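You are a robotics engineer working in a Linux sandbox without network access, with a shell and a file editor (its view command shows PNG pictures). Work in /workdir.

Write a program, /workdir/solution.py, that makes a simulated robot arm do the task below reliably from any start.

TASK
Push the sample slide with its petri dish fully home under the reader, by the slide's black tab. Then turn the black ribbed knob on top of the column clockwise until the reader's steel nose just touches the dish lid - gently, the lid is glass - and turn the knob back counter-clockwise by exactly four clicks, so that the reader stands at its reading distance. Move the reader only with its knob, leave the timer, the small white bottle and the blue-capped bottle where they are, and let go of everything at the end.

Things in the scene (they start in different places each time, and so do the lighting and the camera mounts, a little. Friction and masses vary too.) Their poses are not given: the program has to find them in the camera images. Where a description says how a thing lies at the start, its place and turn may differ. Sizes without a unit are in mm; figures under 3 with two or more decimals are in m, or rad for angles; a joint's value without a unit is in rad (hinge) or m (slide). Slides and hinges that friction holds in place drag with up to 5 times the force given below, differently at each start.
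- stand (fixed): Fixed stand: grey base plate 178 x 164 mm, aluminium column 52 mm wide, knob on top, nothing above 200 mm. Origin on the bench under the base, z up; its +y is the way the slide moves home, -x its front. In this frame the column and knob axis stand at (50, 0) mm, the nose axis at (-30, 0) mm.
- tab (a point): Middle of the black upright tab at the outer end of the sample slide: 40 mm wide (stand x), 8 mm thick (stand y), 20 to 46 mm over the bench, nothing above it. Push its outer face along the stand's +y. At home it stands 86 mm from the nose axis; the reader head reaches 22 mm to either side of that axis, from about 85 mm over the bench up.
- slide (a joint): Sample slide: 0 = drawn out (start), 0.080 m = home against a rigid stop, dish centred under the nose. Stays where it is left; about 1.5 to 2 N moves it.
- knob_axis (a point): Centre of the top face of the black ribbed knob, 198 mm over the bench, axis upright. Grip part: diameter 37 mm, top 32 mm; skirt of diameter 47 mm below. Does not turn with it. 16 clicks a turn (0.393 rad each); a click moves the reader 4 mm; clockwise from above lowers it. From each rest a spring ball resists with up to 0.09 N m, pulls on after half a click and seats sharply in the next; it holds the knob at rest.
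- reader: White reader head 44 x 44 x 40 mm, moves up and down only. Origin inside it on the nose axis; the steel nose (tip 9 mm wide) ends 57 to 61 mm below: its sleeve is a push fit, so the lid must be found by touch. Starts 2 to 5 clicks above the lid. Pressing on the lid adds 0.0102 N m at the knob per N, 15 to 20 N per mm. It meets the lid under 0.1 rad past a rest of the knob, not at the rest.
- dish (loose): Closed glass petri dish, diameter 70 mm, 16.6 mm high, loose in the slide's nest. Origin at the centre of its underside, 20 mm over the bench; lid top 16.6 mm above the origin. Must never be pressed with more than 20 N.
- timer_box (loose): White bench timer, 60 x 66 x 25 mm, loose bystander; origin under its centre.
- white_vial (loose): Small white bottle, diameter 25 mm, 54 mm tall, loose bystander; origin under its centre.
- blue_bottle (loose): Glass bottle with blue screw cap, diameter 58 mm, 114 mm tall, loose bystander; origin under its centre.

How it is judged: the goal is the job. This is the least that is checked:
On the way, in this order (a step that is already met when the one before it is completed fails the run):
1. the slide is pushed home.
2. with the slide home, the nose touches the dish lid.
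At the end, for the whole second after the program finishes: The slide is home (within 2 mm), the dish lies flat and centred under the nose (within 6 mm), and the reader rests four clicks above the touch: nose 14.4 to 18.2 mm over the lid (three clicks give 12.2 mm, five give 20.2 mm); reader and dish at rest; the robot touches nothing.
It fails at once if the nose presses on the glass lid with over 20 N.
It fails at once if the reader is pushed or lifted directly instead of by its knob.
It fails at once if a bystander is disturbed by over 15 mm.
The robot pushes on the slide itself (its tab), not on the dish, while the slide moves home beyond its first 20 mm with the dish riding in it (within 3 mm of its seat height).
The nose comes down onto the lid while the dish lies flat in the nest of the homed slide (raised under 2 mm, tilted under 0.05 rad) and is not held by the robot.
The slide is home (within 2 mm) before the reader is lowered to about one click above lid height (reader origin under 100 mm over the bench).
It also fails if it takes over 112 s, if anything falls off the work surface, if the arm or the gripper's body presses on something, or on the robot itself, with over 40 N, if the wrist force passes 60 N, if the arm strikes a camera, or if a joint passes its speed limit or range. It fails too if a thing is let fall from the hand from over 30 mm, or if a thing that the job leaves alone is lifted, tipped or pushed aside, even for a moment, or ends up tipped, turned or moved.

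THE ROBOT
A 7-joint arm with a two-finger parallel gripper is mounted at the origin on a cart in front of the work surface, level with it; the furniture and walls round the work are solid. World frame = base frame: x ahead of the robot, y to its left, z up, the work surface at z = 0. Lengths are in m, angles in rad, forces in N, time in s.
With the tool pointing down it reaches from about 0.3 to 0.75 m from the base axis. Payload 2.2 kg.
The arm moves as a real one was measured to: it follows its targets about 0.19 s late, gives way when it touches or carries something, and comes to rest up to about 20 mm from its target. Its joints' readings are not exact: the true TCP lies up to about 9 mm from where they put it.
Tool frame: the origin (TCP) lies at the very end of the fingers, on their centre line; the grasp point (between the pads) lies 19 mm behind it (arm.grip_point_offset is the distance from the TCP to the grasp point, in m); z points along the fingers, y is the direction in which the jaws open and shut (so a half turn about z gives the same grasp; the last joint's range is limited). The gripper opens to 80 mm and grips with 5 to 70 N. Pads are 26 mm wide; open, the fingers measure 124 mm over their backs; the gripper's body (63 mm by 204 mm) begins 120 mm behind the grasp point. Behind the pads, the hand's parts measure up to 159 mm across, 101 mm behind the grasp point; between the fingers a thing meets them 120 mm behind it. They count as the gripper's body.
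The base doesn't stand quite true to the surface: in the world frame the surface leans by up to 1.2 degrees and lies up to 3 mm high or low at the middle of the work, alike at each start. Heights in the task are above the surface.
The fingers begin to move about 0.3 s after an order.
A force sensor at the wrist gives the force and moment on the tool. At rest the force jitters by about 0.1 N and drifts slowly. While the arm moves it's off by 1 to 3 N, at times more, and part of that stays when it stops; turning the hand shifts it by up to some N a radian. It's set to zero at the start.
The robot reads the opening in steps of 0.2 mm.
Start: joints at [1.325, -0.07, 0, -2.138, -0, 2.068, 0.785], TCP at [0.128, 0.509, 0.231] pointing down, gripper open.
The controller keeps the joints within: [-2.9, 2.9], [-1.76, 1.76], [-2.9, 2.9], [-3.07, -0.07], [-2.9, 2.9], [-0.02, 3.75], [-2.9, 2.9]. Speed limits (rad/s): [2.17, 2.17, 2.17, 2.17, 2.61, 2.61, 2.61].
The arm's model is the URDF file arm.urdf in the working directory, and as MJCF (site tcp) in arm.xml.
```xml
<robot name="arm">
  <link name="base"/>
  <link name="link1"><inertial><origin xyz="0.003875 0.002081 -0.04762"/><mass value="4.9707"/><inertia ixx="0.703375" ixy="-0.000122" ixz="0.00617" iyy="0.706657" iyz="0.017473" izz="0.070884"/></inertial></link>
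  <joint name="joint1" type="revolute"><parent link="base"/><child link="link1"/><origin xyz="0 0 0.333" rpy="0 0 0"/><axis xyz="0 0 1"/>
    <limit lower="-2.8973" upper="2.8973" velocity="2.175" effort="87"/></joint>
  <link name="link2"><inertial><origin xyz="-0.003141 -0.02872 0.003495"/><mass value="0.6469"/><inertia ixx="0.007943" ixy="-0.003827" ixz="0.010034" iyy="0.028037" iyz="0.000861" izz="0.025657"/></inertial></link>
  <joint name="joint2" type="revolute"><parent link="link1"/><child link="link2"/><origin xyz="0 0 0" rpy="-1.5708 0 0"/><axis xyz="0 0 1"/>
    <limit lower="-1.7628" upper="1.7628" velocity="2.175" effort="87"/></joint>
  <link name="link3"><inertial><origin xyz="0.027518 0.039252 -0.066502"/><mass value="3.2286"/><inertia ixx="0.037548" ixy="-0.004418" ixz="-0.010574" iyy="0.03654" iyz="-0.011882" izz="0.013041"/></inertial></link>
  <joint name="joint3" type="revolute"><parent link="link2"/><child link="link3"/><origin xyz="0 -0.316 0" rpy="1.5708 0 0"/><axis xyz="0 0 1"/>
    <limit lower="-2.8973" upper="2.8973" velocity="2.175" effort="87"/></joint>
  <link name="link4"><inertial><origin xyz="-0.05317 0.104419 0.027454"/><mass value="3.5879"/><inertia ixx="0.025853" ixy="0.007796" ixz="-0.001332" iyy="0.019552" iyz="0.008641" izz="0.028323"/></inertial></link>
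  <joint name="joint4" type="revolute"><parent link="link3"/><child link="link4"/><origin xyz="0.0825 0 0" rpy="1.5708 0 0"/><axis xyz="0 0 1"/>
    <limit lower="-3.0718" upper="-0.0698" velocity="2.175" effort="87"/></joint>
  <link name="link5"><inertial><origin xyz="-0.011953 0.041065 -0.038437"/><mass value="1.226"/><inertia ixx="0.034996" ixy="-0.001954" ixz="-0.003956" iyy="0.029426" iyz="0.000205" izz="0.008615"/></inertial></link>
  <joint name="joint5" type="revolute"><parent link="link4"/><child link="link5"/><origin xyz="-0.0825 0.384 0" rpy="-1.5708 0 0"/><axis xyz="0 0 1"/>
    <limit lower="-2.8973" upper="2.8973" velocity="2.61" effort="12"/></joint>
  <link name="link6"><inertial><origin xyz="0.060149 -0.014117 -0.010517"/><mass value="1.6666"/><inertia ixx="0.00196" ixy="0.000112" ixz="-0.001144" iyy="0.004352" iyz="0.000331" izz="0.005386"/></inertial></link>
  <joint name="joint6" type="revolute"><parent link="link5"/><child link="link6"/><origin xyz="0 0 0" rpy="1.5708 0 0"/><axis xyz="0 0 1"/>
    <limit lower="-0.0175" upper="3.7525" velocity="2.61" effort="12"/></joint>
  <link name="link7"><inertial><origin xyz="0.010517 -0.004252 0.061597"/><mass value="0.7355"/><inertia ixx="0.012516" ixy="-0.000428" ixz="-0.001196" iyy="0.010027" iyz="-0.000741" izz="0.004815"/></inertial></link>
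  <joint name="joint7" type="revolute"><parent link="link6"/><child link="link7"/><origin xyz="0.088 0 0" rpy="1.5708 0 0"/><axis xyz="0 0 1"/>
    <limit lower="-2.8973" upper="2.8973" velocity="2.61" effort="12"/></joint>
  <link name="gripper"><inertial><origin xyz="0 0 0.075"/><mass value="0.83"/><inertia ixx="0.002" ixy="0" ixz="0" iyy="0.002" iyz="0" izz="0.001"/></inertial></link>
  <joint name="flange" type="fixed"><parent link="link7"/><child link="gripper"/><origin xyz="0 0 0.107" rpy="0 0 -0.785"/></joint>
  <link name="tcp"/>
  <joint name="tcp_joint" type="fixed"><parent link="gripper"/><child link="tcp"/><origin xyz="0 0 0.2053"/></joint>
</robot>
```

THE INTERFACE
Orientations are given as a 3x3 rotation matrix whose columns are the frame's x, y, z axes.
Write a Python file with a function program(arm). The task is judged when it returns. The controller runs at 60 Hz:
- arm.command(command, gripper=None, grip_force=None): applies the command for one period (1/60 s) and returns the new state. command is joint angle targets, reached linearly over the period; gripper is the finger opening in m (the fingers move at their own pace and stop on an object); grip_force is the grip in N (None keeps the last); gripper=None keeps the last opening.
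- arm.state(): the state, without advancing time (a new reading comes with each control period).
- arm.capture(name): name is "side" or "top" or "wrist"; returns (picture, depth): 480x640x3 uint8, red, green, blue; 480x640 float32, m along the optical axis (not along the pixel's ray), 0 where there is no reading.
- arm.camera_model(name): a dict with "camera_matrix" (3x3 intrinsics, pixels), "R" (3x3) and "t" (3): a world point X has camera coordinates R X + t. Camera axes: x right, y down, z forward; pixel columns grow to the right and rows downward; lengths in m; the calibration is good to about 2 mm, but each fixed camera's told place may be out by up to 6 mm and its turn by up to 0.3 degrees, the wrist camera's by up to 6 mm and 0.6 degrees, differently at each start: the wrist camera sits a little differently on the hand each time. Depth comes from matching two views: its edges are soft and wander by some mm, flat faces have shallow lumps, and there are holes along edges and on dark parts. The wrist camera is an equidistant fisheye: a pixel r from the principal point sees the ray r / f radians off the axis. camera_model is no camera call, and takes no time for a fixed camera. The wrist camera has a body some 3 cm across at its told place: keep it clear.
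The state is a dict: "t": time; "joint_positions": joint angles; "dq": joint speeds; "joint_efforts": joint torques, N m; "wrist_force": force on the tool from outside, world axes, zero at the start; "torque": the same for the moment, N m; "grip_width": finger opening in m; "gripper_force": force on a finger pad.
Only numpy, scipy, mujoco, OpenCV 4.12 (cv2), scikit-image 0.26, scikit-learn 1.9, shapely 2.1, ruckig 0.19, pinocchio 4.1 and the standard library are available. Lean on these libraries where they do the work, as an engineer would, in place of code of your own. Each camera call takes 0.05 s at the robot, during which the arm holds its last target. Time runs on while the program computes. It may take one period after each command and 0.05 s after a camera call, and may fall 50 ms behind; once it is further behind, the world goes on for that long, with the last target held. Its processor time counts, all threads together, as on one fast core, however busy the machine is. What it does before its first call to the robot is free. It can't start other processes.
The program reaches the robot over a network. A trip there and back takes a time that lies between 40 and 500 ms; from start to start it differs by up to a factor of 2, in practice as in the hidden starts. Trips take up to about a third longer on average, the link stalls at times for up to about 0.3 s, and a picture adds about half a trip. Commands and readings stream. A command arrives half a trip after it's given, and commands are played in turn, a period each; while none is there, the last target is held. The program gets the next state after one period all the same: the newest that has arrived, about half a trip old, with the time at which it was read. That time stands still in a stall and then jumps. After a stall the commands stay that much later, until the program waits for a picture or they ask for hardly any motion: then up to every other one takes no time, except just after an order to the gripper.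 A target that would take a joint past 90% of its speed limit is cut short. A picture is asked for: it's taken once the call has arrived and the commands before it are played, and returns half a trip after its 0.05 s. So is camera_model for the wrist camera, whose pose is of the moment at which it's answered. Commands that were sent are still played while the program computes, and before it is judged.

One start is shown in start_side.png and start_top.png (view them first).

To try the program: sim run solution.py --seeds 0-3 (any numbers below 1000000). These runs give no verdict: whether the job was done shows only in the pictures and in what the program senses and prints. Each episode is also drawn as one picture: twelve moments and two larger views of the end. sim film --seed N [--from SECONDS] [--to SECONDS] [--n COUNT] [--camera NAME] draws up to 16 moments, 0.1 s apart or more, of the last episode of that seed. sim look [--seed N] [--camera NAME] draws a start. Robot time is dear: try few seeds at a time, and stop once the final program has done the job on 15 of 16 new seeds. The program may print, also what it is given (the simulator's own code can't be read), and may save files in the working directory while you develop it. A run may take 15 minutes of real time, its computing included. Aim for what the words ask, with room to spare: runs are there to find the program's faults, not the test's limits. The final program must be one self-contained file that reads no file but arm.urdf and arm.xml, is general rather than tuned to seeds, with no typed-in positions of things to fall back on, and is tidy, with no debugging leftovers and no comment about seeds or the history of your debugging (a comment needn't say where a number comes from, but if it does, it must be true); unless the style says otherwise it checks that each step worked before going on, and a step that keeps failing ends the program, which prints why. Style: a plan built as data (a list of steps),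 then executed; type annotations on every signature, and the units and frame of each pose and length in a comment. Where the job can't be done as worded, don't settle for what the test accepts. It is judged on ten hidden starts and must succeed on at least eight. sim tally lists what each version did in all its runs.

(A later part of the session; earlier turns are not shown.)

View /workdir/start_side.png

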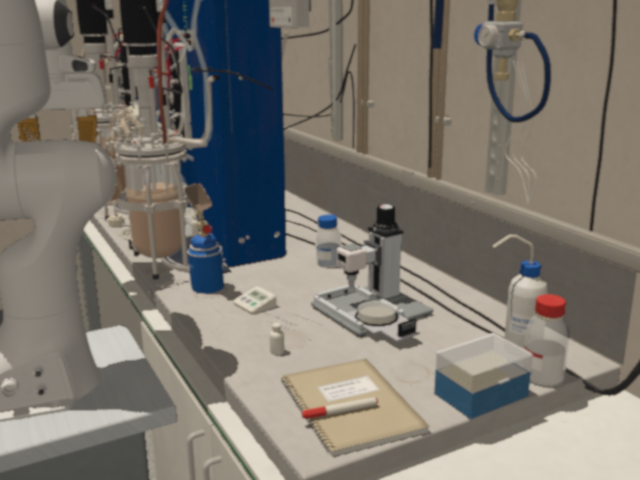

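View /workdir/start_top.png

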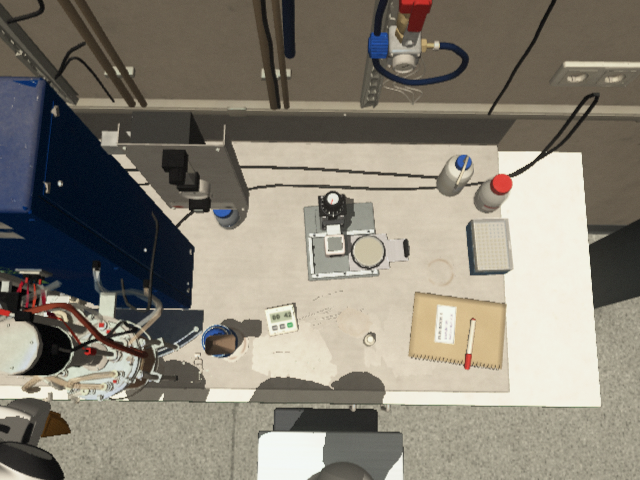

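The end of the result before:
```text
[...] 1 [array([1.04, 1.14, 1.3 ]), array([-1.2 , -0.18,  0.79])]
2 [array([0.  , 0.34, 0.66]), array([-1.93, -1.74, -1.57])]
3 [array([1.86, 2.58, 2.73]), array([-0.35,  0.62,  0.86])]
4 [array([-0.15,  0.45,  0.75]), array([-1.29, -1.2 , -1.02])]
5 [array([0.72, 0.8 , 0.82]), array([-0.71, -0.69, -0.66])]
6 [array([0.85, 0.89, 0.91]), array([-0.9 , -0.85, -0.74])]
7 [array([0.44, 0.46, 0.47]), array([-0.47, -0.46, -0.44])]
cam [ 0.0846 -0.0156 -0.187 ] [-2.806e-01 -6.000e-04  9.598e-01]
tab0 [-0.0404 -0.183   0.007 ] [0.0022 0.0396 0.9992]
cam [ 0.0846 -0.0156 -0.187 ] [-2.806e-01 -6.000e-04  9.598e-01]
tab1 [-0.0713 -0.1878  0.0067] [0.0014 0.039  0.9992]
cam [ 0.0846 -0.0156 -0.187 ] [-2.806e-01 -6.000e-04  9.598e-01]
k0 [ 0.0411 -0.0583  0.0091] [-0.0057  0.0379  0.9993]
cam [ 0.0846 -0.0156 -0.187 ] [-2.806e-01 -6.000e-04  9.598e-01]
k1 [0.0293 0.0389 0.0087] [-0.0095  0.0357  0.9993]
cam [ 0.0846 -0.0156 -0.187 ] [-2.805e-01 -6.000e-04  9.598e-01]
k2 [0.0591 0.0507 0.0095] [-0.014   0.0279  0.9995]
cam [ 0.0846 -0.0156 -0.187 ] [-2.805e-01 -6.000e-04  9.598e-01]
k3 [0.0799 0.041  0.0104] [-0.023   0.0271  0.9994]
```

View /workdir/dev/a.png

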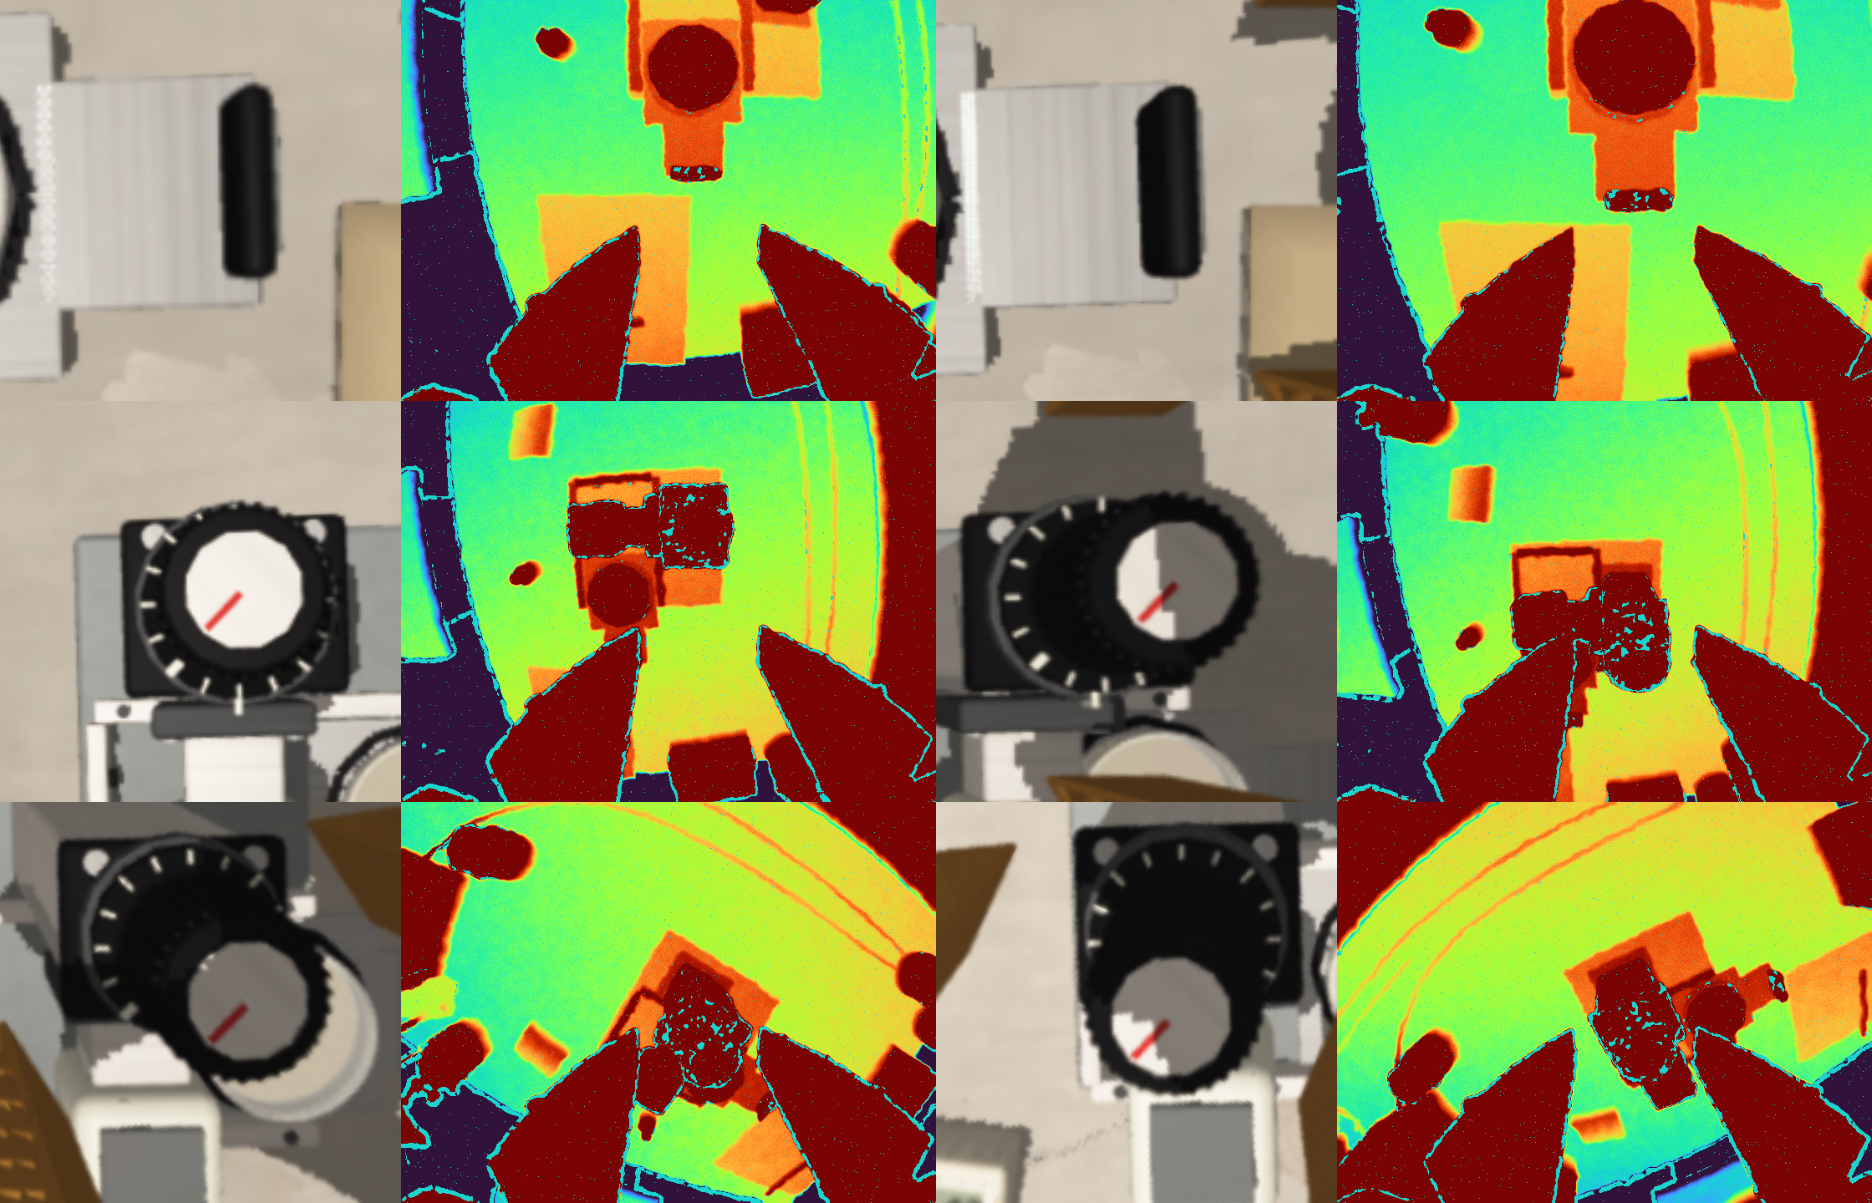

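```bash
cd /workdir; cat > solution.py <<'E'
"""Push the sample slide home, touch the dish lid with the reader, and back off four clicks.

Units are m, rad, s, N and N m throughout. Frames:
  world: the robot's base frame, z up.
  stand: origin on the bench under the base plate, z up, +y the way the slide moves home.
  tool:  origin at the fingertips (TCP), z along the fingers, y the way the jaws open.
With the tool pointing down, a positive turn of the last joint is clockwise from above.
"""
import collections
from typing import Any, Callable, NamedTuple

import cv2
import mujoco
import numpy as np
from scipy import ndimage, optimize
from scipy.spatial.transform import Rotation

Array = np.ndarray

# The apparatus. Points are in m in the stand frame, sizes in m.
KNOB_TOP = np.array([0.050, 0.0, 0.198])
TAB_TOP = np.array([-0.030, -0.166, 0.046])  # middle of the tab's top with the slide drawn out
TAB_WIDTH = 0.040
TAB_THICKNESS = 0.008
SLIDE_TRAVEL = 0.080
KNOB_DIAMETER = 0.037
CAP_RADIUS = 0.012  # the knob's white cap, which carries a red pointer
CLICK = 2 * np.pi / 16  # rad
FEWEST_CLICKS_DOWN, MOST_CLICKS_DOWN, CLICKS_BACK = 2, 5, 4

# The robot. Stiffness and friction were fitted to logged joint errors and torques.
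PERIOD = 1 / 60  # s
JAWS_OPEN = 0.080  # m
PAD_WIDTH = 0.026  # m, along tool x
JOINT_STIFFNESS = np.diag([46.0, 35.0, 50.0, 20.0, 37.0, 26.0, 10.0])  # N m / rad
FLANGE_STIFFNESS = np.diag([460.0] * 3 + [10.0] * 3)  # N / m and N m / rad
JOINT_FRICTION = np.array([1.15, 1.1, 1.0, 0.9, 0.75, 0.87, 0.46])  # N m
TUCKED = np.array([-0.72, 0.0, -2.70, 0.0, 1.98])  # rad, joints 2 to 6: hand drawn in to the base
ELBOW_LEAN = 1.05  # rad from upright: keeps the forearm off the fittings over the bench's left
BUMP_FORCE = 14.0  # N: a move through free space stops at this

# Pushing the slide.
PUSH_HEIGHT = 0.028  # m, fingertips over the bench
PUSH_RUN_UP = 0.018  # m between fingers and tab before the push, along stand y
PUSH_GAP = 0.008  # m between the jaws
HOVER_HEIGHT = 0.095  # m, fingertips over the bench while looking at the tab
MAX_DRAG = 10.0  # N
SEAT_FORCE = 16.0  # N against the slide's stop

# Turning the knob.
GRIP_DEPTH = 0.021  # m, fingertips under the knob's top
GRIP_FORCE = 25.0  # N
KNOB_STANDOFF = 0.075  # m along stand -y, from where the open jaws come in round the knob
SURVEY_TURN = -1.5  # rad of the last joint between the two pictures of the knob


class StepFailed(Exception):
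    """A step did not have the effect it should have had."""


# ---------------------------------------------------------------- geometry

class Pose(NamedTuple):
    """A frame in the world."""
    p: Array  # origin: m, world
    R: Array  # axes as columns, world

    def to_world(self, points: Array) -> Array:
        return points @ self.R.T + self.p

    def to_local(self, points: Array) -> Array:
        return (points - self.p) @ self.R

    def at(self, point: Array) -> "Pose":
        """The same axes with the origin at `point` (m, this frame)."""
        return Pose(self.to_world(point), self.R)


def turn(axis: str, angle: float) -> Array:
    return Rotation.from_euler(axis, angle).as_matrix()


def with_z_along(axes: Array, direction: Array) -> Array:
    """`axes` tilted by the least turn that lays their z along `direction`."""
    return Rotation.align_vectors([direction], [axes[:, 2]])[0].as_matrix() @ axes


def ease(duration: float) -> Array:
    """Minimum-jerk progress from 0 to 1, one value per control period."""
    s = np.linspace(0, 1, max(2, round(duration / PERIOD)) + 1)[1:]
    return s**3 * (10 - 15 * s + 6 * s**2)


# Tool axes in the stand frame: fingers down, wrist camera on the +y side.
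TOOL_DOWN = turn("z", np.pi / 2) @ turn("x", np.pi)


class Kinematics:
    """The arm's model. Joints are in rad, poses and Jacobians in the world frame."""

    def __init__(self) -> None:
        self.model = mujoco.MjModel.from_xml_path("arm.xml")
        self.data = mujoco.MjData(self.model)
        self.tcp = self.data.site("tcp")
        self.elbow = self.data.body("link4")
        self.hand = self.data.body("gripper")

    def forward(self, joints: Array) -> Pose:
        self.data.qpos[:] = joints
        mujoco.mj_kinematics(self.model, self.data)
        mujoco.mj_comPos(self.model, self.data)
        return Pose(self.tcp.xpos.copy(), self.tcp.xmat.reshape(3, 3).copy())

    def _jacobian(self, point: Array, body: int) -> Array:
        jacobian = np.zeros((6, 7))
        mujoco.mj_jac(self.model, self.data, jacobian[:3], jacobian[3:], point, body)
        return jacobian

    def lean(self, joints: Array) -> float:
        """Angle (rad) by which the plane of the arm leans to the right."""
        self.forward(joints)
        return float(-np.arcsin(self.elbow.xmat[8]))

    def inverse(self, goal: Pose, lean: float, guess: Array) -> Array:
        """Joints near `guess` that put the tool at `goal` with the arm leaning by `lean`."""
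        joints = guess.copy()
        low, high = self.model.jnt_range.T
        for _ in range(30):
            pose = self.forward(joints)
            hinge = self.elbow.xmat[2::3]
            error = np.concatenate([goal.p - pose.p, cv2.Rodrigues(goal.R @ pose.R.T)[0].ravel(),
                                    [-np.sin(lean) - hinge[2]]])
            if np.abs(error).max() < 2e-5 and np.all((joints > low + 0.08) & (joints < high - 0.08)):
                return joints
            spin = self._jacobian(self.elbow.xpos, self.elbow.id)[3:]
            rows = [self._jacobian(pose.p, self.hand.id), spin[0] * hinge[1] - spin[1] * hinge[0]]
            joints += np.clip(np.linalg.solve(np.vstack(rows), error), -0.05, 0.05)
        raise StepFailed(f"the arm cannot reach {goal.p.round(3)}")

    def stiffness(self, joints: Array) -> Array:
        """Joint torque per joint error (N m / rad) that the robot's controller applies."""
        self.forward(joints)
        jacobian = self._jacobian(self.hand.xpos, self.hand.id)
        return JOINT_STIFFNESS + jacobian.T @ FLANGE_STIFFNESS @ jacobian

    def torques(self, joints: Array, force: Array) -> Array:
        """Joint torques (N m) that press the fingertips with `force` (N, world)."""
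        return self._jacobian(self.forward(joints).p, self.hand.id)[:3].T @ force


# ---------------------------------------------------------------- seeing

class View(NamedTuple):
    """One picture and the camera that took it."""
    colour: Array
    depth: Array  # m along the optical axis
    intrinsics: Array
    camera: Pose  # world
    fisheye: bool

    def sample(self, points: Array) -> Array:
        """Colours seen at a 2-D grid of points (m, world)."""
        local = self.camera.to_local(points)
        rays = local[..., :2] / local[..., 2:]
        if self.fisheye:
            radius = np.linalg.norm(rays, axis=-1, keepdims=True) + 1e-12
            rays = rays * np.arctan(radius) / radius
        pixels = rays * self.intrinsics[0, 0] + self.intrinsics[:2, 2]
        return cv2.remap(self.colour, pixels.astype(np.float32), None, cv2.INTER_LINEAR)

    def cloud(self) -> Array:
        """Points (m, world) of every second row and column, where there is a depth."""
        rows, columns = 2 * np.array(np.nonzero(self.depth[::2, ::2]))
        rays = (np.c_[columns, rows] - self.intrinsics[:2, 2]) / self.intrinsics[0, 0]
        if self.fisheye:
            radius = np.linalg.norm(rays, axis=1, keepdims=True) + 1e-12
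            rays = rays * np.tan(radius) / radius
        return self.camera.to_world(np.c_[rays, np.ones(len(rays))] * self.depth[rows, columns, None])

    def rectify(self, plane: Pose, reach: float, cell: float) -> tuple[Array, Array]:
        """A square grid (m, in `plane`) on the plane's z = 0, and the colours seen on it."""
        ticks = np.arange(-round(reach / cell), round(reach / cell) + 1) * cell
        grid = np.stack(np.meshgrid(ticks, ticks, [0.0], indexing="ij"), axis=-1)[:, :, 0]
        return grid, self.sample(plane.to_world(grid))


def shade(colours: Array) -> Array:
    """Log brightness, in which contrasts hardly depend on the lighting."""
    return np.log(cv2.cvtColor(colours, cv2.COLOR_RGB2GRAY) + 10)


def find_bench(cloud: Array) -> Pose:
    """The work surface in front of the robot, as a frame whose z is its normal."""
    reach = np.linalg.norm(cloud[:, :2], axis=1)  # m from the base axis
    points = cloud[(np.abs(cloud[:, 2]) < 0.03) & (reach > 0.3) & (reach < 0.75)
                   & (cloud[:, 0] > 0.85 * reach)]
    if len(points) < 1500:
        raise StepFailed("the bench is not in the picture")
    points = points[::len(points) // 1500]
    middle = points[:, :2].mean(axis=0)
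    design = np.c_[points[:, :2] - middle, np.ones(len(points))]
    fit = np.array([0.0, 0.0, np.median(points[:, 2])])  # slope in x, slope in y, height (m)
    for scale in (0.003, 0.001):  # m
        fit = optimize.least_squares(lambda w: design @ w - points[:, 2], fit,
                                     loss="cauchy", f_scale=scale).x
    return Pose(np.r_[middle, fit[2]], with_z_along(np.eye(3), np.r_[-fit[:2], 1.0]))


def find_cap(view: View, plane: Pose, reach: float, cell: float, cloud: Array) -> Array:
    """Centre (m, world) of the knob's cap: a light disc in a dark ring, standing in `plane`."""
    grid, colours = view.rectify(plane, reach, cell)
    grey = cv2.GaussianBlur(shade(colours), (0, 0), 1.0)
    slopes = np.array(np.gradient(grey))
    slopes /= np.linalg.norm(slopes, axis=0) + 0.05
    half = round(CAP_RADIUS / cell) + 4
    offsets = np.mgrid[-half:half + 1, -half:half + 1]
    radius = np.linalg.norm(offsets, axis=0) + 1e-9
    rim = np.exp(-0.5 * (radius - CAP_RADIUS / cell)**2)
    inward = -offsets / radius * rim / rim.sum()
    score = sum(cv2.filter2D(slope, -1, kernel) for slope, kernel in zip(slopes, inward))

    local = plane.to_local(cloud)
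    local = local[np.abs(local[:, 2]) < 0.025]
    solid = np.histogram2d(local[:, 0], local[:, 1], len(score), [[-reach, reach]] * 2)[0]
    score *= cv2.boxFilter(solid, -1, (2 * half, 2 * half), normalize=False) > 8
    best = np.unravel_index(score.argmax(), score.shape)
    if score[best] < 0.4:
        raise StepFailed("the knob is not in the picture")
    near = np.linalg.norm(grid - grid[best], axis=2) < 3 * cell
    weights = np.maximum(score[near] - 0.85 * score[best], 0)
    return plane.to_world(np.average(grid[near], axis=0, weights=weights))


def find_stand(view: View) -> Pose:
    """The stand's frame, from its knob and the bearing of the drawn-out tab, seen from above."""
    cloud = view.cloud()
    bench = find_bench(cloud)
    knob = find_cap(view, bench.at(KNOB_TOP * [0, 0, 1]), 0.30, 0.0015, cloud)
    axes = bench.R @ Rotation.from_euler("z", np.arange(-0.8, 0.8, 0.004)[:, None]).as_matrix()
    across = np.linspace(-0.7, 0.7, 56) * TAB_WIDTH  # m, stand x, from the tab's middle
    beside = np.abs(across) > TAB_WIDTH / 2
    template = beside / beside.sum() - ~beside / (~beside).sum()
    line = TAB_TOP - KNOB_TOP + np.outer(across, [1, 0, 0])
    contrast = np.max([shade(view.sample(knob + (line + [0, along, 0]) @ axes.transpose(0, 2, 1)))
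                       @ template for along in (-0.003, 0.0, 0.003)], axis=0)
    if contrast.max() < 0.3:
        raise StepFailed("the slide's tab is not in the picture")
    best = axes[contrast.argmax()]
    return Pose(knob - best @ KNOB_TOP, best)


def find_tab(view: View, guess: Pose) -> Array:
    """Middle (m, world) of the tab's top, seen from the wrist. `guess` has the stand's axes."""
    cloud = view.cloud()
    bench = find_bench(cloud)
    plane = guess.at(np.array([0, 0, TAB_TOP[2] - bench.to_local(guess.p)[2]]))
    cell = 0.0005  # m
    grid, colours = view.rectify(plane, 0.055, cell)
    grey = shade(colours)
    width, thickness = round(TAB_WIDTH / cell), round(TAB_THICKNESS / cell)
    bar = ndimage.uniform_filter(grey, (width, thickness))
    end = ndimage.uniform_filter(grey, thickness)
    ends = (np.roll(end, (width + thickness) // 2, 0) + np.roll(end, -(width + thickness) // 2, 0)) / 2
    contrast = (ends + np.roll(bar, thickness, 1)) / 2 - bar  # against both ends and the outer side
    contrast *= np.abs(grid).max(axis=2) < 0.027
    if contrast.max() < 0.3:
        raise StepFailed("the slide's tab is not where it should be")
    return plane.to_world(grid[np.unravel_index(contrast.argmax(), contrast.shape)])


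def find_knob(view: View, guess: Pose) -> Pose:
    """The knob's top seen from the wrist: `guess`, moved onto it and set square to the bench."""
    cloud = view.cloud()
    bench = find_bench(cloud)
    plane = Pose(guess.p, with_z_along(guess.R, bench.R[:, 2]))
    plane = plane.at(np.array([0, 0, KNOB_TOP[2] - bench.to_local(guess.p)[2]]))
    return Pose(find_cap(view, plane, 0.045, 0.0005, cloud), plane.R)


def read_pointer(view: View, knob: Pose) -> float:
    """Bearing (rad, clockwise from the x of `knob`) of the red pointer on the knob's cap."""
    grid, colours = view.rectify(knob, CAP_RADIUS, 0.0002)
    redness = (colours[..., 0] - colours[..., 1]) / (colours[..., 0] + 10)
    on_cap = np.linalg.norm(grid, axis=2) < 0.9 * CAP_RADIUS
    red = grid[on_cap & (redness > np.median(redness[on_cap]) + 0.2)]
    if len(red) < 40:
        raise StepFailed("the knob's pointer cannot be seen")
    x, y, _ = red.mean(axis=0)
    return float(-np.arctan2(y, x))


# ---------------------------------------------------------------- moving

class Robot:
    """Streams joint targets, offset so that the soft arm overcomes its own friction and sag."""

    def __init__(self, arm: Any) -> None:
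        self.arm = arm
        self.kinematics = Kinematics()
        self.state = arm.state()
        self.readings = collections.deque([self.state], maxlen=6000)  # each reading once
        self.target = self.joints.copy()  # rad: where the joints should be
        self.friction = np.zeros(7)  # N m added against joint friction
        self.sag = np.zeros(7)  # N m added against loads the controller does not know of
        self.press = np.zeros(3)  # N, world: force the fingertips should exert

    @property
    def joints(self) -> Array:
        return self.state["joint_positions"]

    def tool(self) -> Pose:
        """The tool's frame according to the joint readings."""
        return self.kinematics.forward(self.joints)

    def recent(self, key: str, count: int) -> Array:
        """The last `count` readings of `key`, oldest first."""
        return np.array([self.readings[i][key] for i in range(-min(count, len(self.readings)), 0)])

    def force(self) -> Array:
        """Smoothed force on the tool (N, world)."""
        return self.recent("wrist_force", 6).mean(axis=0)

    def look(self, camera: str) -> View:
        colour, depth = self.arm.capture(camera)
        model = self.arm.camera_model(camera)
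        return View(colour.astype(np.float32), depth, model["camera_matrix"],
                    Pose(-model["R"].T @ model["t"], model["R"].T), camera == "wrist")

    def send(self, target: Array, opening: float | None = None) -> None:
        """Aim at `target` (rad) for one period; `opening` (m) is an order to the jaws."""
        self.friction = np.clip(self.friction + JOINT_FRICTION * (target - self.target) / 0.003,
                                -JOINT_FRICTION, JOINT_FRICTION)
        self.target = target
        torques = self.friction + self.sag + self.kinematics.torques(target, self.press)
        command = target + np.linalg.solve(self.kinematics.stiffness(target), torques)
        self.state = self.arm.command(command, opening, None if opening is None else GRIP_FORCE)
        if self.state["t"] > self.readings[-1]["t"]:
            self.readings.append(self.state)

    def hold(self, duration: float) -> None:
        for _ in range(round(duration / PERIOD)):
            self.send(self.target)

    def come_to_rest(self) -> None:
        """Return once every command has been played and the joints are seen to stand still."""
        self.arm.camera_model("wrist")  # answered only after the commands before it are played
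        self.hold(0.2)
        for _ in range(round(1.5 / PERIOD)):
            if np.abs(self.recent("dq", 5)).max() < 0.01:
                return
            self.send(self.target)

    def check_clear(self) -> None:
        if np.linalg.norm(self.force()) > BUMP_FORCE:
            raise StepFailed(f"the hand met something, force {self.force().round(1)} N")

    def move_joints(self, goal: Array, duration: float) -> None:
        start = self.target
        for progress in ease(duration):
            self.send(start + progress * (goal - start))

    def turn_wrist(self, angle: float, duration: float) -> None:
        """Take the last joint to `angle` (rad)."""
        self.move_joints(np.r_[self.target[:6], angle], duration)

    def move(self, goal: Pose, duration: float, each_period: Callable[[], None] | None = None) -> None:
        """Take the tool to `goal` (world) in a straight line, ending with the elbow leaning out."""
        start, lean = self.kinematics.forward(self.target), self.kinematics.lean(self.target)
        twist = cv2.Rodrigues(goal.R @ start.R.T)[0]
        for progress in ease(duration):
            pose = Pose(start.p + progress * (goal.p - start.p), cv2.Rodrigues(progress * twist)[0] @ start.R)
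            self.send(self.kinematics.inverse(pose, lean + progress * (ELBOW_LEAN - lean), self.target))
            if each_period:
                each_period()

    def settle(self, tolerance: float, tries: int) -> float:
        """Work the tool to within `tolerance` (m) of its target; returns how far off it stays.

        Both the fingertips and a point 0.1 m up the tool's axis count, so that tilt does too.
        """
        marks = np.array([[0, 0, 0], [0, 0, -0.1]])  # m, tool
        wanted = self.kinematics.forward(self.target).to_world(marks)
        while True:
            self.come_to_rest()
            miss = float(np.linalg.norm(self.tool().to_world(marks) - wanted, axis=1).max())
            if miss < tolerance or tries == 0:
                return miss
            tries -= 1
            self.check_clear()
            lacking = self.kinematics.stiffness(self.target) @ (self.target - self.joints)
            for share in np.diff(ease(0.15), prepend=0):
                total = self.friction + share * lacking
                self.friction = np.clip(total, -JOINT_FRICTION, JOINT_FRICTION)
                self.sag += total - self.friction
                self.send(self.target)

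    def set_jaws(self, opening: float) -> float:
        """Order the jaws to `opening` (m) and return the width (m) at which they stop."""
        self.send(self.target, opening)
        self.hold(0.4)
        self.come_to_rest()
        for _ in range(round(2.5 / PERIOD)):
            if np.ptp(self.recent("grip_width", 12)) < 0.0003:
                break
            self.send(self.target)
        return self.state["grip_width"]


# ---------------------------------------------------------------- the job

class Job:
    """The steps of the job, and what each has found out for the later ones."""
    stand: Pose  # the stand's frame as the top camera places it
    tab: Pose  # middle of the drawn-out tab's top as the wrist camera places it, stand axes
    knob: Pose  # middle of the knob's top as the wrist camera places it, z along its axis
    first_pointer: float  # rad clockwise: the knob's pointer before any turning
    first_rest: float  # rad: the last joint when the knob was gripped
    clicks_down: int  # clicks from the knob's first rest to the last rest above the lid

    def __init__(self, arm: Any) -> None:
        self.robot = Robot(arm)

    def pusher_pose(self, advance: float, height: float) -> Pose:
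        """Tool pose (world) with the fingers' edge `advance` (m, stand y) past the drawn-out
        tab's outer face and their tips `height` (m) over the bench.

        Far out, the hand tilts towards the robot so that its body clears the bottles at the back.
        """
        tilt = np.interp(self.tab.p[0], [0.52, 0.62], [0.0, 0.45])  # rad, from world x in m
        tip = np.array([0.008 * np.tan(tilt), advance - (TAB_THICKNESS + PAD_WIDTH) / 2, height - TAB_TOP[2]])
        return Pose(self.tab.to_world(tip), self.tab.R @ turn("y", -tilt) @ TOOL_DOWN)

    def knob_pose(self, standoff: float, clockwise: float) -> Pose:
        """Tool pose (world) at gripping height, `standoff` (m, stand -y) from the knob's axis
        and turned `clockwise` (rad) about its own."""
        return Pose(self.knob.to_world(np.array([0, -standoff, -GRIP_DEPTH])),
                    self.knob.R @ TOOL_DOWN @ turn("z", clockwise))

    def locate_stand(self) -> None:
        self.stand = find_stand(self.robot.look("top"))
        self.tab = self.stand.at(TAB_TOP)

    def reach_over_tab(self) -> None:
        robot = self.robot
        robot.send(robot.target, PUSH_GAP)
        robot.move_joints(np.r_[robot.target[0], TUCKED, robot.target[6]], 1.2)
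        bearing = np.arctan2(self.tab.p[1], self.tab.p[0])  # rad, world
        robot.move_joints(np.r_[bearing, TUCKED, bearing - np.pi / 4], 2.2)
        robot.move(self.pusher_pose(-PUSH_RUN_UP, HOVER_HEIGHT), 3.2, robot.check_clear)
        if robot.settle(0.004, 2) > 0.015:
            raise StepFailed("the hand did not arrive over the tab")

    def locate_tab(self) -> None:
        self.tab = Pose(find_tab(self.robot.look("wrist"), self.tab), self.stand.R)
        self.knob = self.tab.at(KNOB_TOP - TAB_TOP)

    def push_slide_home(self) -> None:
        robot, inward = self.robot, self.tab.R[:, 1]

        def match_drag() -> None:
            drag = np.clip(-robot.force() @ inward, 0, MAX_DRAG)
            robot.press += 0.04 * (0.8 * drag * inward - robot.press)

        def press_with(force: float, duration: float) -> None:
            start = robot.press
            for progress in ease(duration):
                robot.press = start + progress * (force * inward - start)
                robot.send(robot.target)

        robot.move(self.pusher_pose(-PUSH_RUN_UP, HOVER_HEIGHT - 0.02), 0.7, robot.check_clear)
        robot.move(self.pusher_pose(-PUSH_RUN_UP, PUSH_HEIGHT), 1.0, robot.check_clear)
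        if robot.settle(0.003, 2) > 0.008:
            raise StepFailed("the fingers did not arrive behind the tab")
        robot.move(self.pusher_pose(SLIDE_TRAVEL, PUSH_HEIGHT), 3.5, match_drag)
        press_with(SEAT_FORCE, 1.5)
        robot.come_to_rest()
        resistance = -robot.force() @ inward
        press_with(0.0, 0.6)
        robot.move(self.pusher_pose(SLIDE_TRAVEL - PUSH_RUN_UP, PUSH_HEIGHT + 0.004), 0.7)
        robot.move(self.pusher_pose(SLIDE_TRAVEL - PUSH_RUN_UP, HOVER_HEIGHT), 0.9)
        robot.come_to_rest()
        home = self.tab.at(np.array([0, SLIDE_TRAVEL, 0]))
        travel = self.tab.to_local(find_tab(robot.look("wrist"), home))[1]
        report = f"the slide moved {travel * 1000:.1f} mm and stood against {resistance:.1f} N"
        if resistance < MAX_DRAG + 1 or travel < SLIDE_TRAVEL - 0.003:
            raise StepFailed(report)
        print(report)

    def reach_beside_knob(self) -> None:
        robot = self.robot
        robot.move(Pose(self.pusher_pose(SLIDE_TRAVEL - PUSH_RUN_UP, KNOB_TOP[2] - GRIP_DEPTH).p,
                        self.stand.R @ TOOL_DOWN), 1.1, robot.check_clear)
        robot.send(robot.target, JAWS_OPEN)
        robot.move(self.knob_pose(KNOB_STANDOFF, 0.0), 1.2, robot.check_clear)
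        if robot.settle(0.006, 1) > 0.015:
            raise StepFailed("the hand did not arrive beside the knob")

    def locate_knob(self) -> None:
        view = self.robot.look("wrist")
        self.knob = find_knob(view, self.knob)
        self.first_pointer = read_pointer(view, self.knob)

    def centre_on_knob(self) -> None:
        """Put the last joint's axis on the knob's.

        The wrist camera's mounting error turns with the hand and the knob does not, so two
        pictures with a turn of the last joint between them tell the two apart.
        """
        robot = self.robot
        if robot.state["grip_width"] < JAWS_OPEN - 0.005 and robot.set_jaws(JAWS_OPEN) < JAWS_OPEN - 0.005:
            raise StepFailed("the jaws did not open")
        design, seen = [], []
        for clockwise in (0.0, SURVEY_TURN):
            robot.move(self.knob_pose(0.0, clockwise), 1.5, robot.check_clear)
            robot.come_to_rest()
            knob = find_knob(robot.look("wrist"), self.knob)
            design.append(np.c_[np.eye(3), robot.tool().R[:, :2]])
            seen.append(np.c_[knob.p, knob.R[:, 2]])
        centre, axis = np.linalg.lstsq(np.vstack(design), np.vstack(seen), rcond=None)[0][:3].T
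        self.knob = Pose(centre, with_z_along(self.knob.R, axis))
        robot.move(self.knob_pose(0.0, SURVEY_TURN), 0.6, robot.check_clear)
        miss = robot.settle(0.0006, 6)
        if miss > 0.0025:
            raise StepFailed(f"the hand stays {miss * 1000:.1f} mm off the knob's axis")

    def grip_knob(self) -> None:
        self.robot.friction = np.zeros(7)  # no joint is left leaning on its friction
        width = self.robot.set_jaws(0.0)
        if abs(width - KNOB_DIAMETER) > 0.004:
            self.robot.set_jaws(JAWS_OPEN)
            raise StepFailed(f"the jaws stopped at {width * 1000:.1f} mm, which is not the knob")
        self.first_rest = self.robot.joints[6]

    def lower_to_lid(self) -> None:
        robot = self.robot
        for i in range(3000):
            robot.send(robot.target + np.r_[np.zeros(6), 0.05 * PERIOD])
            if -robot.recent("torque", 4).mean(axis=0) @ robot.tool().R[:, 2] > 0.15:
                break
        robot.come_to_rest()
        self.clicks_down = int((robot.joints[6] - self.first_rest) // CLICK)
        print(self.clicks_down)

    def back_off(self) -> None:
        self.robot.turn_wrist(self.first_rest + (self.clicks_down - CLICKS_BACK) * CLICK, 4)
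        self.robot.come_to_rest()

    def let_go(self) -> None:
        robot = self.robot
        if robot.set_jaws(JAWS_OPEN) < JAWS_OPEN - 0.005:
            raise StepFailed("the jaws did not open")
        robot.move(self.knob_pose(0.0, 0.0), 2.2, robot.check_clear)
        robot.move(self.knob_pose(KNOB_STANDOFF, 0.0), 1.2, robot.check_clear)
        robot.come_to_rest()

    def check_setting(self) -> None:
        view = self.robot.look("wrist")
        print((read_pointer(view, find_knob(view, self.knob)) - self.first_pointer) / CLICK)


class Step(NamedTuple):
    name: str
    action: Callable[[Job], None]  # raises StepFailed unless it is seen to have worked
    tries: int


PLAN = [
    Step("find the stand", Job.locate_stand, 3),
    Step("reach over the tab", Job.reach_over_tab, 1),
    Step("find the tab", Job.locate_tab, 3),
    Step("push the slide home", Job.push_slide_home, 2),
    Step("reach beside the knob", Job.reach_beside_knob, 1),
    Step("find the knob", Job.locate_knob, 3),
    Step("centre the hand on the knob", Job.centre_on_knob, 2),
    Step("grip the knob", Job.grip_knob, 2),
    Step("lower the reader onto the lid", Job.lower_to_lid, 1),
    Step("turn back four clicks", Job.back_off, 3),
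    Step("let go", Job.let_go, 2),
    Step("check the knob's setting", Job.check_setting, 2),
]


def execute(job: Job, step: Step) -> bool:
    for attempt in range(1, step.tries + 1):
        try:
            step.action(job)
        except StepFailed as reason:
            print(f"{step.name}: try {attempt} of {step.tries} failed: {reason}")
        else:
            print(f"{job.robot.state['t']:5.1f} s  done: {step.name}")
            return True
    return False


def program(arm: Any) -> None:
    cv2.setNumThreads(1)
    job = Job(arm)
    for step in PLAN:
        if not execute(job, step):
            print(f"stopped: could not {step.name}")
            return
E
cat > dev/wrap.py <<'E'

_prog=program
class _P:
    def __init__(s,a): s.a=a;s.log=[];s.v=[];s.c=None;s.tag=''
    def state(s): return s.a.state()
    def command(s,q,g=None,f=None):
        r=s.a.command(q,g,f);s.log.append((s.tag,q,s.job.robot.target.copy(),r));return r
    def capture(s,n): s.c=s.a.capture(n);return s.c
    def camera_model(s,n):
        m=s.a.camera_model(n)
        if s.c is not None: s.v.append((s.tag,n,(*s.c,m)));s.c=None
        return m
_ex=execute
def execute(job,step):
    job.robot.arm.tag=step.action.__name__;job.robot.arm.job=job
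    return _ex(job,step)
_se=Robot.settle
def _s(s,a,b):
    t=s.state['t'];r=_se(s,a,b);s.arm.se=getattr(s.arm,'se','')+' %.1fmm/%.1fs'%(r*1e3,s.state['t']-t);return r
Robot.settle=_s
def program(arm):
    import pickle
    p=_P(arm)
    try:
        _prog(p);p.tag='end';t=arm.state()['t'];p.capture('side');p.camera_model('side');t2=arm.state()['t'];arm.camera_model('wrist');print('rtt %.2f'%(arm.state()['t']-t2),'settles',p.se)
    finally:
        n='%d'%(abs(p.v[0][2][2]['t'][0])*1e7);print('LOG',n)
        pickle.dump((p.log,p.v,{k:(tuple(v) if isinstance(v,tuple) else v) for k,v in vars(p.job).items() if k!='robot'}),open('/workdir/dev/L_%s.pkl'%n,'wb'))
E
cat > dev/run.sh <<'E'
cd /workdir; cat solution.py dev/wrap.py > dev/logged.py; sim run dev/logged.py --seeds $1 > dev/out.txt; cat dev/out.txt >> dev/all.txt
awk '/^seed [0-9]+:/{s=$2} /LOG/{print s,$2}' dev/out.txt | tr -d : | while read s n; do mv dev/L_$n.pkl dev/log_$s.pkl; done; cat dev/out.txt
E
cat > dev/t2.py <<'E'
import sys;sys.path.insert(0,'.')
from solution import *
import pickle,time
def view(t,f=False):
    im,dp,m=t;return View(im.astype('f4'),dp,m['camera_matrix'],Pose(-m['R'].T@m['t'],m['R'].T),f)
class Fake:
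    def __init__(s): s.q=np.array([1.325,-.07,0,-2.138,0,2.068,.785]);s.t=0;s.L=[]
    def state(s): return dict(t=s.t,joint_positions=s.q,dq=np.zeros(7),wrist_force=np.zeros(3),grip_width=.08)
    def command(s,q,*a): s.q=s.j.robot.target;s.t+=1/60;s.L.append(q);return s.state()
    def camera_model(s,n):pass
if __name__=='__main__':
  for s in range(4,24):
    v=view(pickle.load(open(f'dev/top_{s}.pkl','rb')));t=time.time();S=find_stand(v);t=time.time()-t
    f=Fake();j=f.j=Job(f);j.stand=S;j.tab=S.at(TAB_TOP);j.knob=S.at(KNOB_TOP);t0=time.time();j.reach_over_tab();t0=(time.time()-t0)/len(f.L);r=j.robot
    r.move(j.pusher_pose(-.018,.028),1);r.move(j.pusher_pose(.08,.028),3.5);r.move(j.pusher_pose(.06,.095),.9);j.reach_beside_knob();r.move(j.knob_pose(0,0),1.5);r.move(j.knob_pose(0,-1.5),1.5)
    L=np.array(f.L);print(s,S.to_world(KNOB_TOP).round(3),round(np.arctan2(S.R[1,0],S.R[0,0]),3),round(t,2),round(t0*1e3,1),(abs(np.diff(L,axis=0)).max(0)*60).round(1),L.max(0).round(1),L.min(0).round(1))
  log,V,S=pickle.load(open('dev/e1.pkl','rb'));S=Pose(*S)
  for n in ['tab0','tab1']: print(S.to_local(find_tab(view(V[n][0],True),S.at(TAB_TOP))).round(4))
  for n in ['k0','k1','k2','k3']: v=view(V[n][0],True);t=time.time();k=find_knob(v,S.at(KNOB_TOP));print(S.to_local(k.p).round(4),k.R[:,2].round(4),read_pointer(v,k),time.time()-t)
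E
python3 dev/t2.py
```

```text
4 [0.645 0.056 0.193] -0.156 0.09 0.1 [1.4 1.  1.4 0.9 0.9 0.7 1.9] [ 2.2 -0.1  0.  -1.6  0.   2.2  0.8] [-0.2 -1.1 -1.8 -2.7 -1.4  1.6 -1.5]
5 [ 0.651 -0.028  0.201] 0.172 0.09 0.2 [1.6 1.  1.7 0.9 0.9 1.1 1.9] [ 2.1 -0.1  0.  -1.5  0.   2.4  0.8] [-0.4 -1.2 -1.9 -2.7 -1.5  1.6 -1.9]
6 [0.57  0.029 0.201] -0.072 0.08 0.1 [1.4 1.  1.3 0.9 0.8 0.7 1.9] [ 1.9 -0.1  0.  -1.9  0.   2.1  0.8] [-0.3 -1.1 -1.7 -2.7 -1.3  1.6 -1.5]
7 [0.592 0.056 0.204] 0.004 0.07 0.1 [1.4 1.  1.4 0.9 0.8 0.8 1.9] [ 2.  -0.1  0.  -1.8  0.   2.1  0.8] [-0.2 -1.1 -1.7 -2.7 -1.3  1.6 -1.6]
8 [0.583 0.053 0.205] 0.132 0.09 0.2 [1.5 1.  1.5 0.9 0.8 0.8 1.9] [ 2.  -0.1  0.  -1.8  0.   2.1  0.8] [-0.3 -1.1 -1.8 -2.7 -1.3  1.6 -1.7]
9 [ 0.663 -0.013  0.201] 0.076 0.07 0.2 [1.5 1.  1.6 0.9 0.9 1.  1.9] [ 2.1 -0.1  0.  -1.5  0.   2.4  0.8] [-0.3 -1.1 -1.9 -2.7 -1.6  1.6 -1.8]
10 [ 0.627 -0.02   0.206] -0.2 0.07 0.2 [1.5 1.  1.5 0.9 0.8 0.8 1.9] [ 2.  -0.1  0.  -1.7  0.   2.1  0.8] [-0.3 -1.1 -1.8 -2.7 -1.3  1.6 -1.5]
11 [ 0.597 -0.004  0.198] -0.172 0.07 0.1 [1.4 1.  1.4 0.9 0.8 0.8 1.9] [ 2.  -0.1  0.  -1.8  0.   2.1  0.8] [-0.3 -1.1 -1.7 -2.7 -1.3  1.6 -1.5]
12 [0.608 0.099 0.192] -0.112 0.08 0.2 [1.3 1.  1.4 0.9 0.8 0.8 1.9] [ 2.2 -0.1  0.  -1.8  0.   2.1  0.8] [-0.1 -1.1 -1.8 -2.7 -1.3  1.7 -1.4]
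13 [0.587 0.059 0.206] -0.012 0.05 0.1 [1.4 1.  1.4 0.9 0.8 0.8 1.9] [ 2.  -0.1  0.  -1.9  0.   2.1  0.8] [-0.2 -1.1 -1.7 -2.7 -1.3  1.6 -1.6]
14 [ 0.689 -0.01   0.195] -0.148 0.06 0.1 [1.4 1.  1.5 0.9 1.  0.8 1.9] [ 2.3 -0.1  0.  -1.4  0.   2.3  0.8] [-0.3 -1.1 -1.8 -2.7 -1.6  1.6 -1.7]
15 [ 0.576 -0.018  0.205] 0.004 0.06 0.1 [1.5 1.  1.4 0.9 0.8 0.8 1.9] [ 1.8 -0.1  0.  -1.9  0.   2.1  0.8] [-0.4 -1.1 -1.8 -2.7 -1.3  1.6 -1.7]
16 [ 0.671 -0.081  0.207] 0.184 0.06 0.1 [1.7 1.  1.8 0.9 0.9 1.3 1.9] [ 2.1 -0.1  0.  -1.3  0.   2.5  0.8] [-0.4 -1.2 -1.9 -2.7 -1.5  1.6 -2.1]
17 [0.647 0.022 0.196] 0.084 0.07 0.1 [1.5 1.  1.6 0.9 0.9 0.9 1.9] [ 2.1 -0.1  0.  -1.6  0.   2.3  0.8] [-0.3 -1.1 -1.9 -2.7 -1.5  1.6 -1.8]
18 [0.61  0.092 0.188] 0.232 0.08 0.2 [1.4 1.  1.5 0.9 0.9 0.8 1.9] [ 2.1 -0.1  0.  -1.7  0.   2.3  0.8] [-0.2 -1.1 -1.8 -2.7 -1.5  1.7 -1.8]
19 [ 0.697 -0.072  0.194] -0.04 0.09 0.2 [1.6 1.  1.7 0.9 1.  1.1 1.9] [ 2.2 -0.1  0.  -1.3  0.   2.4  0.8] [-0.4 -1.2 -1.9 -2.7 -1.7  1.6 -1.9]
20 [0.62  0.007 0.204] -0.02 0.08 0.2 [1.5 1.  1.5 0.9 0.8 0.7 1.9] [ 2.  -0.1  0.  -1.7  0.   2.2  0.8] [-0.3 -1.1 -1.8 -2.7 -1.3  1.6 -1.7]
21 [0.588 0.008 0.204] -0.036 0.09 0.2 [1.4 1.  1.4 0.9 0.8 0.8 1.9] [ 1.9 -0.1  0.  -1.9  0.   2.1  0.8] [-0.3 -1.1 -1.7 -2.7 -1.3  1.6 -1.6]
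22 [0.544 0.06  0.201] 0.1 0.08 0.2 [1.3 1.  1.3 0.9 0.8 0.7 1.9] [ 1.9 -0.1  0.  -2.   0.   2.1  0.8] [-0.3 -1.1 -1.7 -2.7 -1.3  1.6 -1.6]
23 [0.606 0.    0.204] 0.06 0.08 0.2 [1.5 1.  1.5 0.9 0.8 0.7 1.9] [ 2.  -0.1  0.  -1.8  0.   2.2  0.8] [-0.3 -1.1 -1.8 -2.7 -1.3  1.6 -1.7]
[-0.026  -0.176   0.0526]
[-0.026  -0.174   0.0522]
[ 0.0522 -0.0086  0.2062] [-0.0054  0.0379  0.9993] -2.3834672695342496 0.047977447509765625
[ 0.0537 -0.0064  0.2082] [-0.0096  0.0361  0.9993] -2.429529911823435 0.04757285118103027
[ 0.0515 -0.0082  0.2081] [-0.0139  0.0278  0.9995] -2.4346519795141983 0.044644832611083984
[ 0.0488 -0.0072  0.2083] [-0.023   0.0278  0.9993] -2.425137634932309 0.046357154846191406
```

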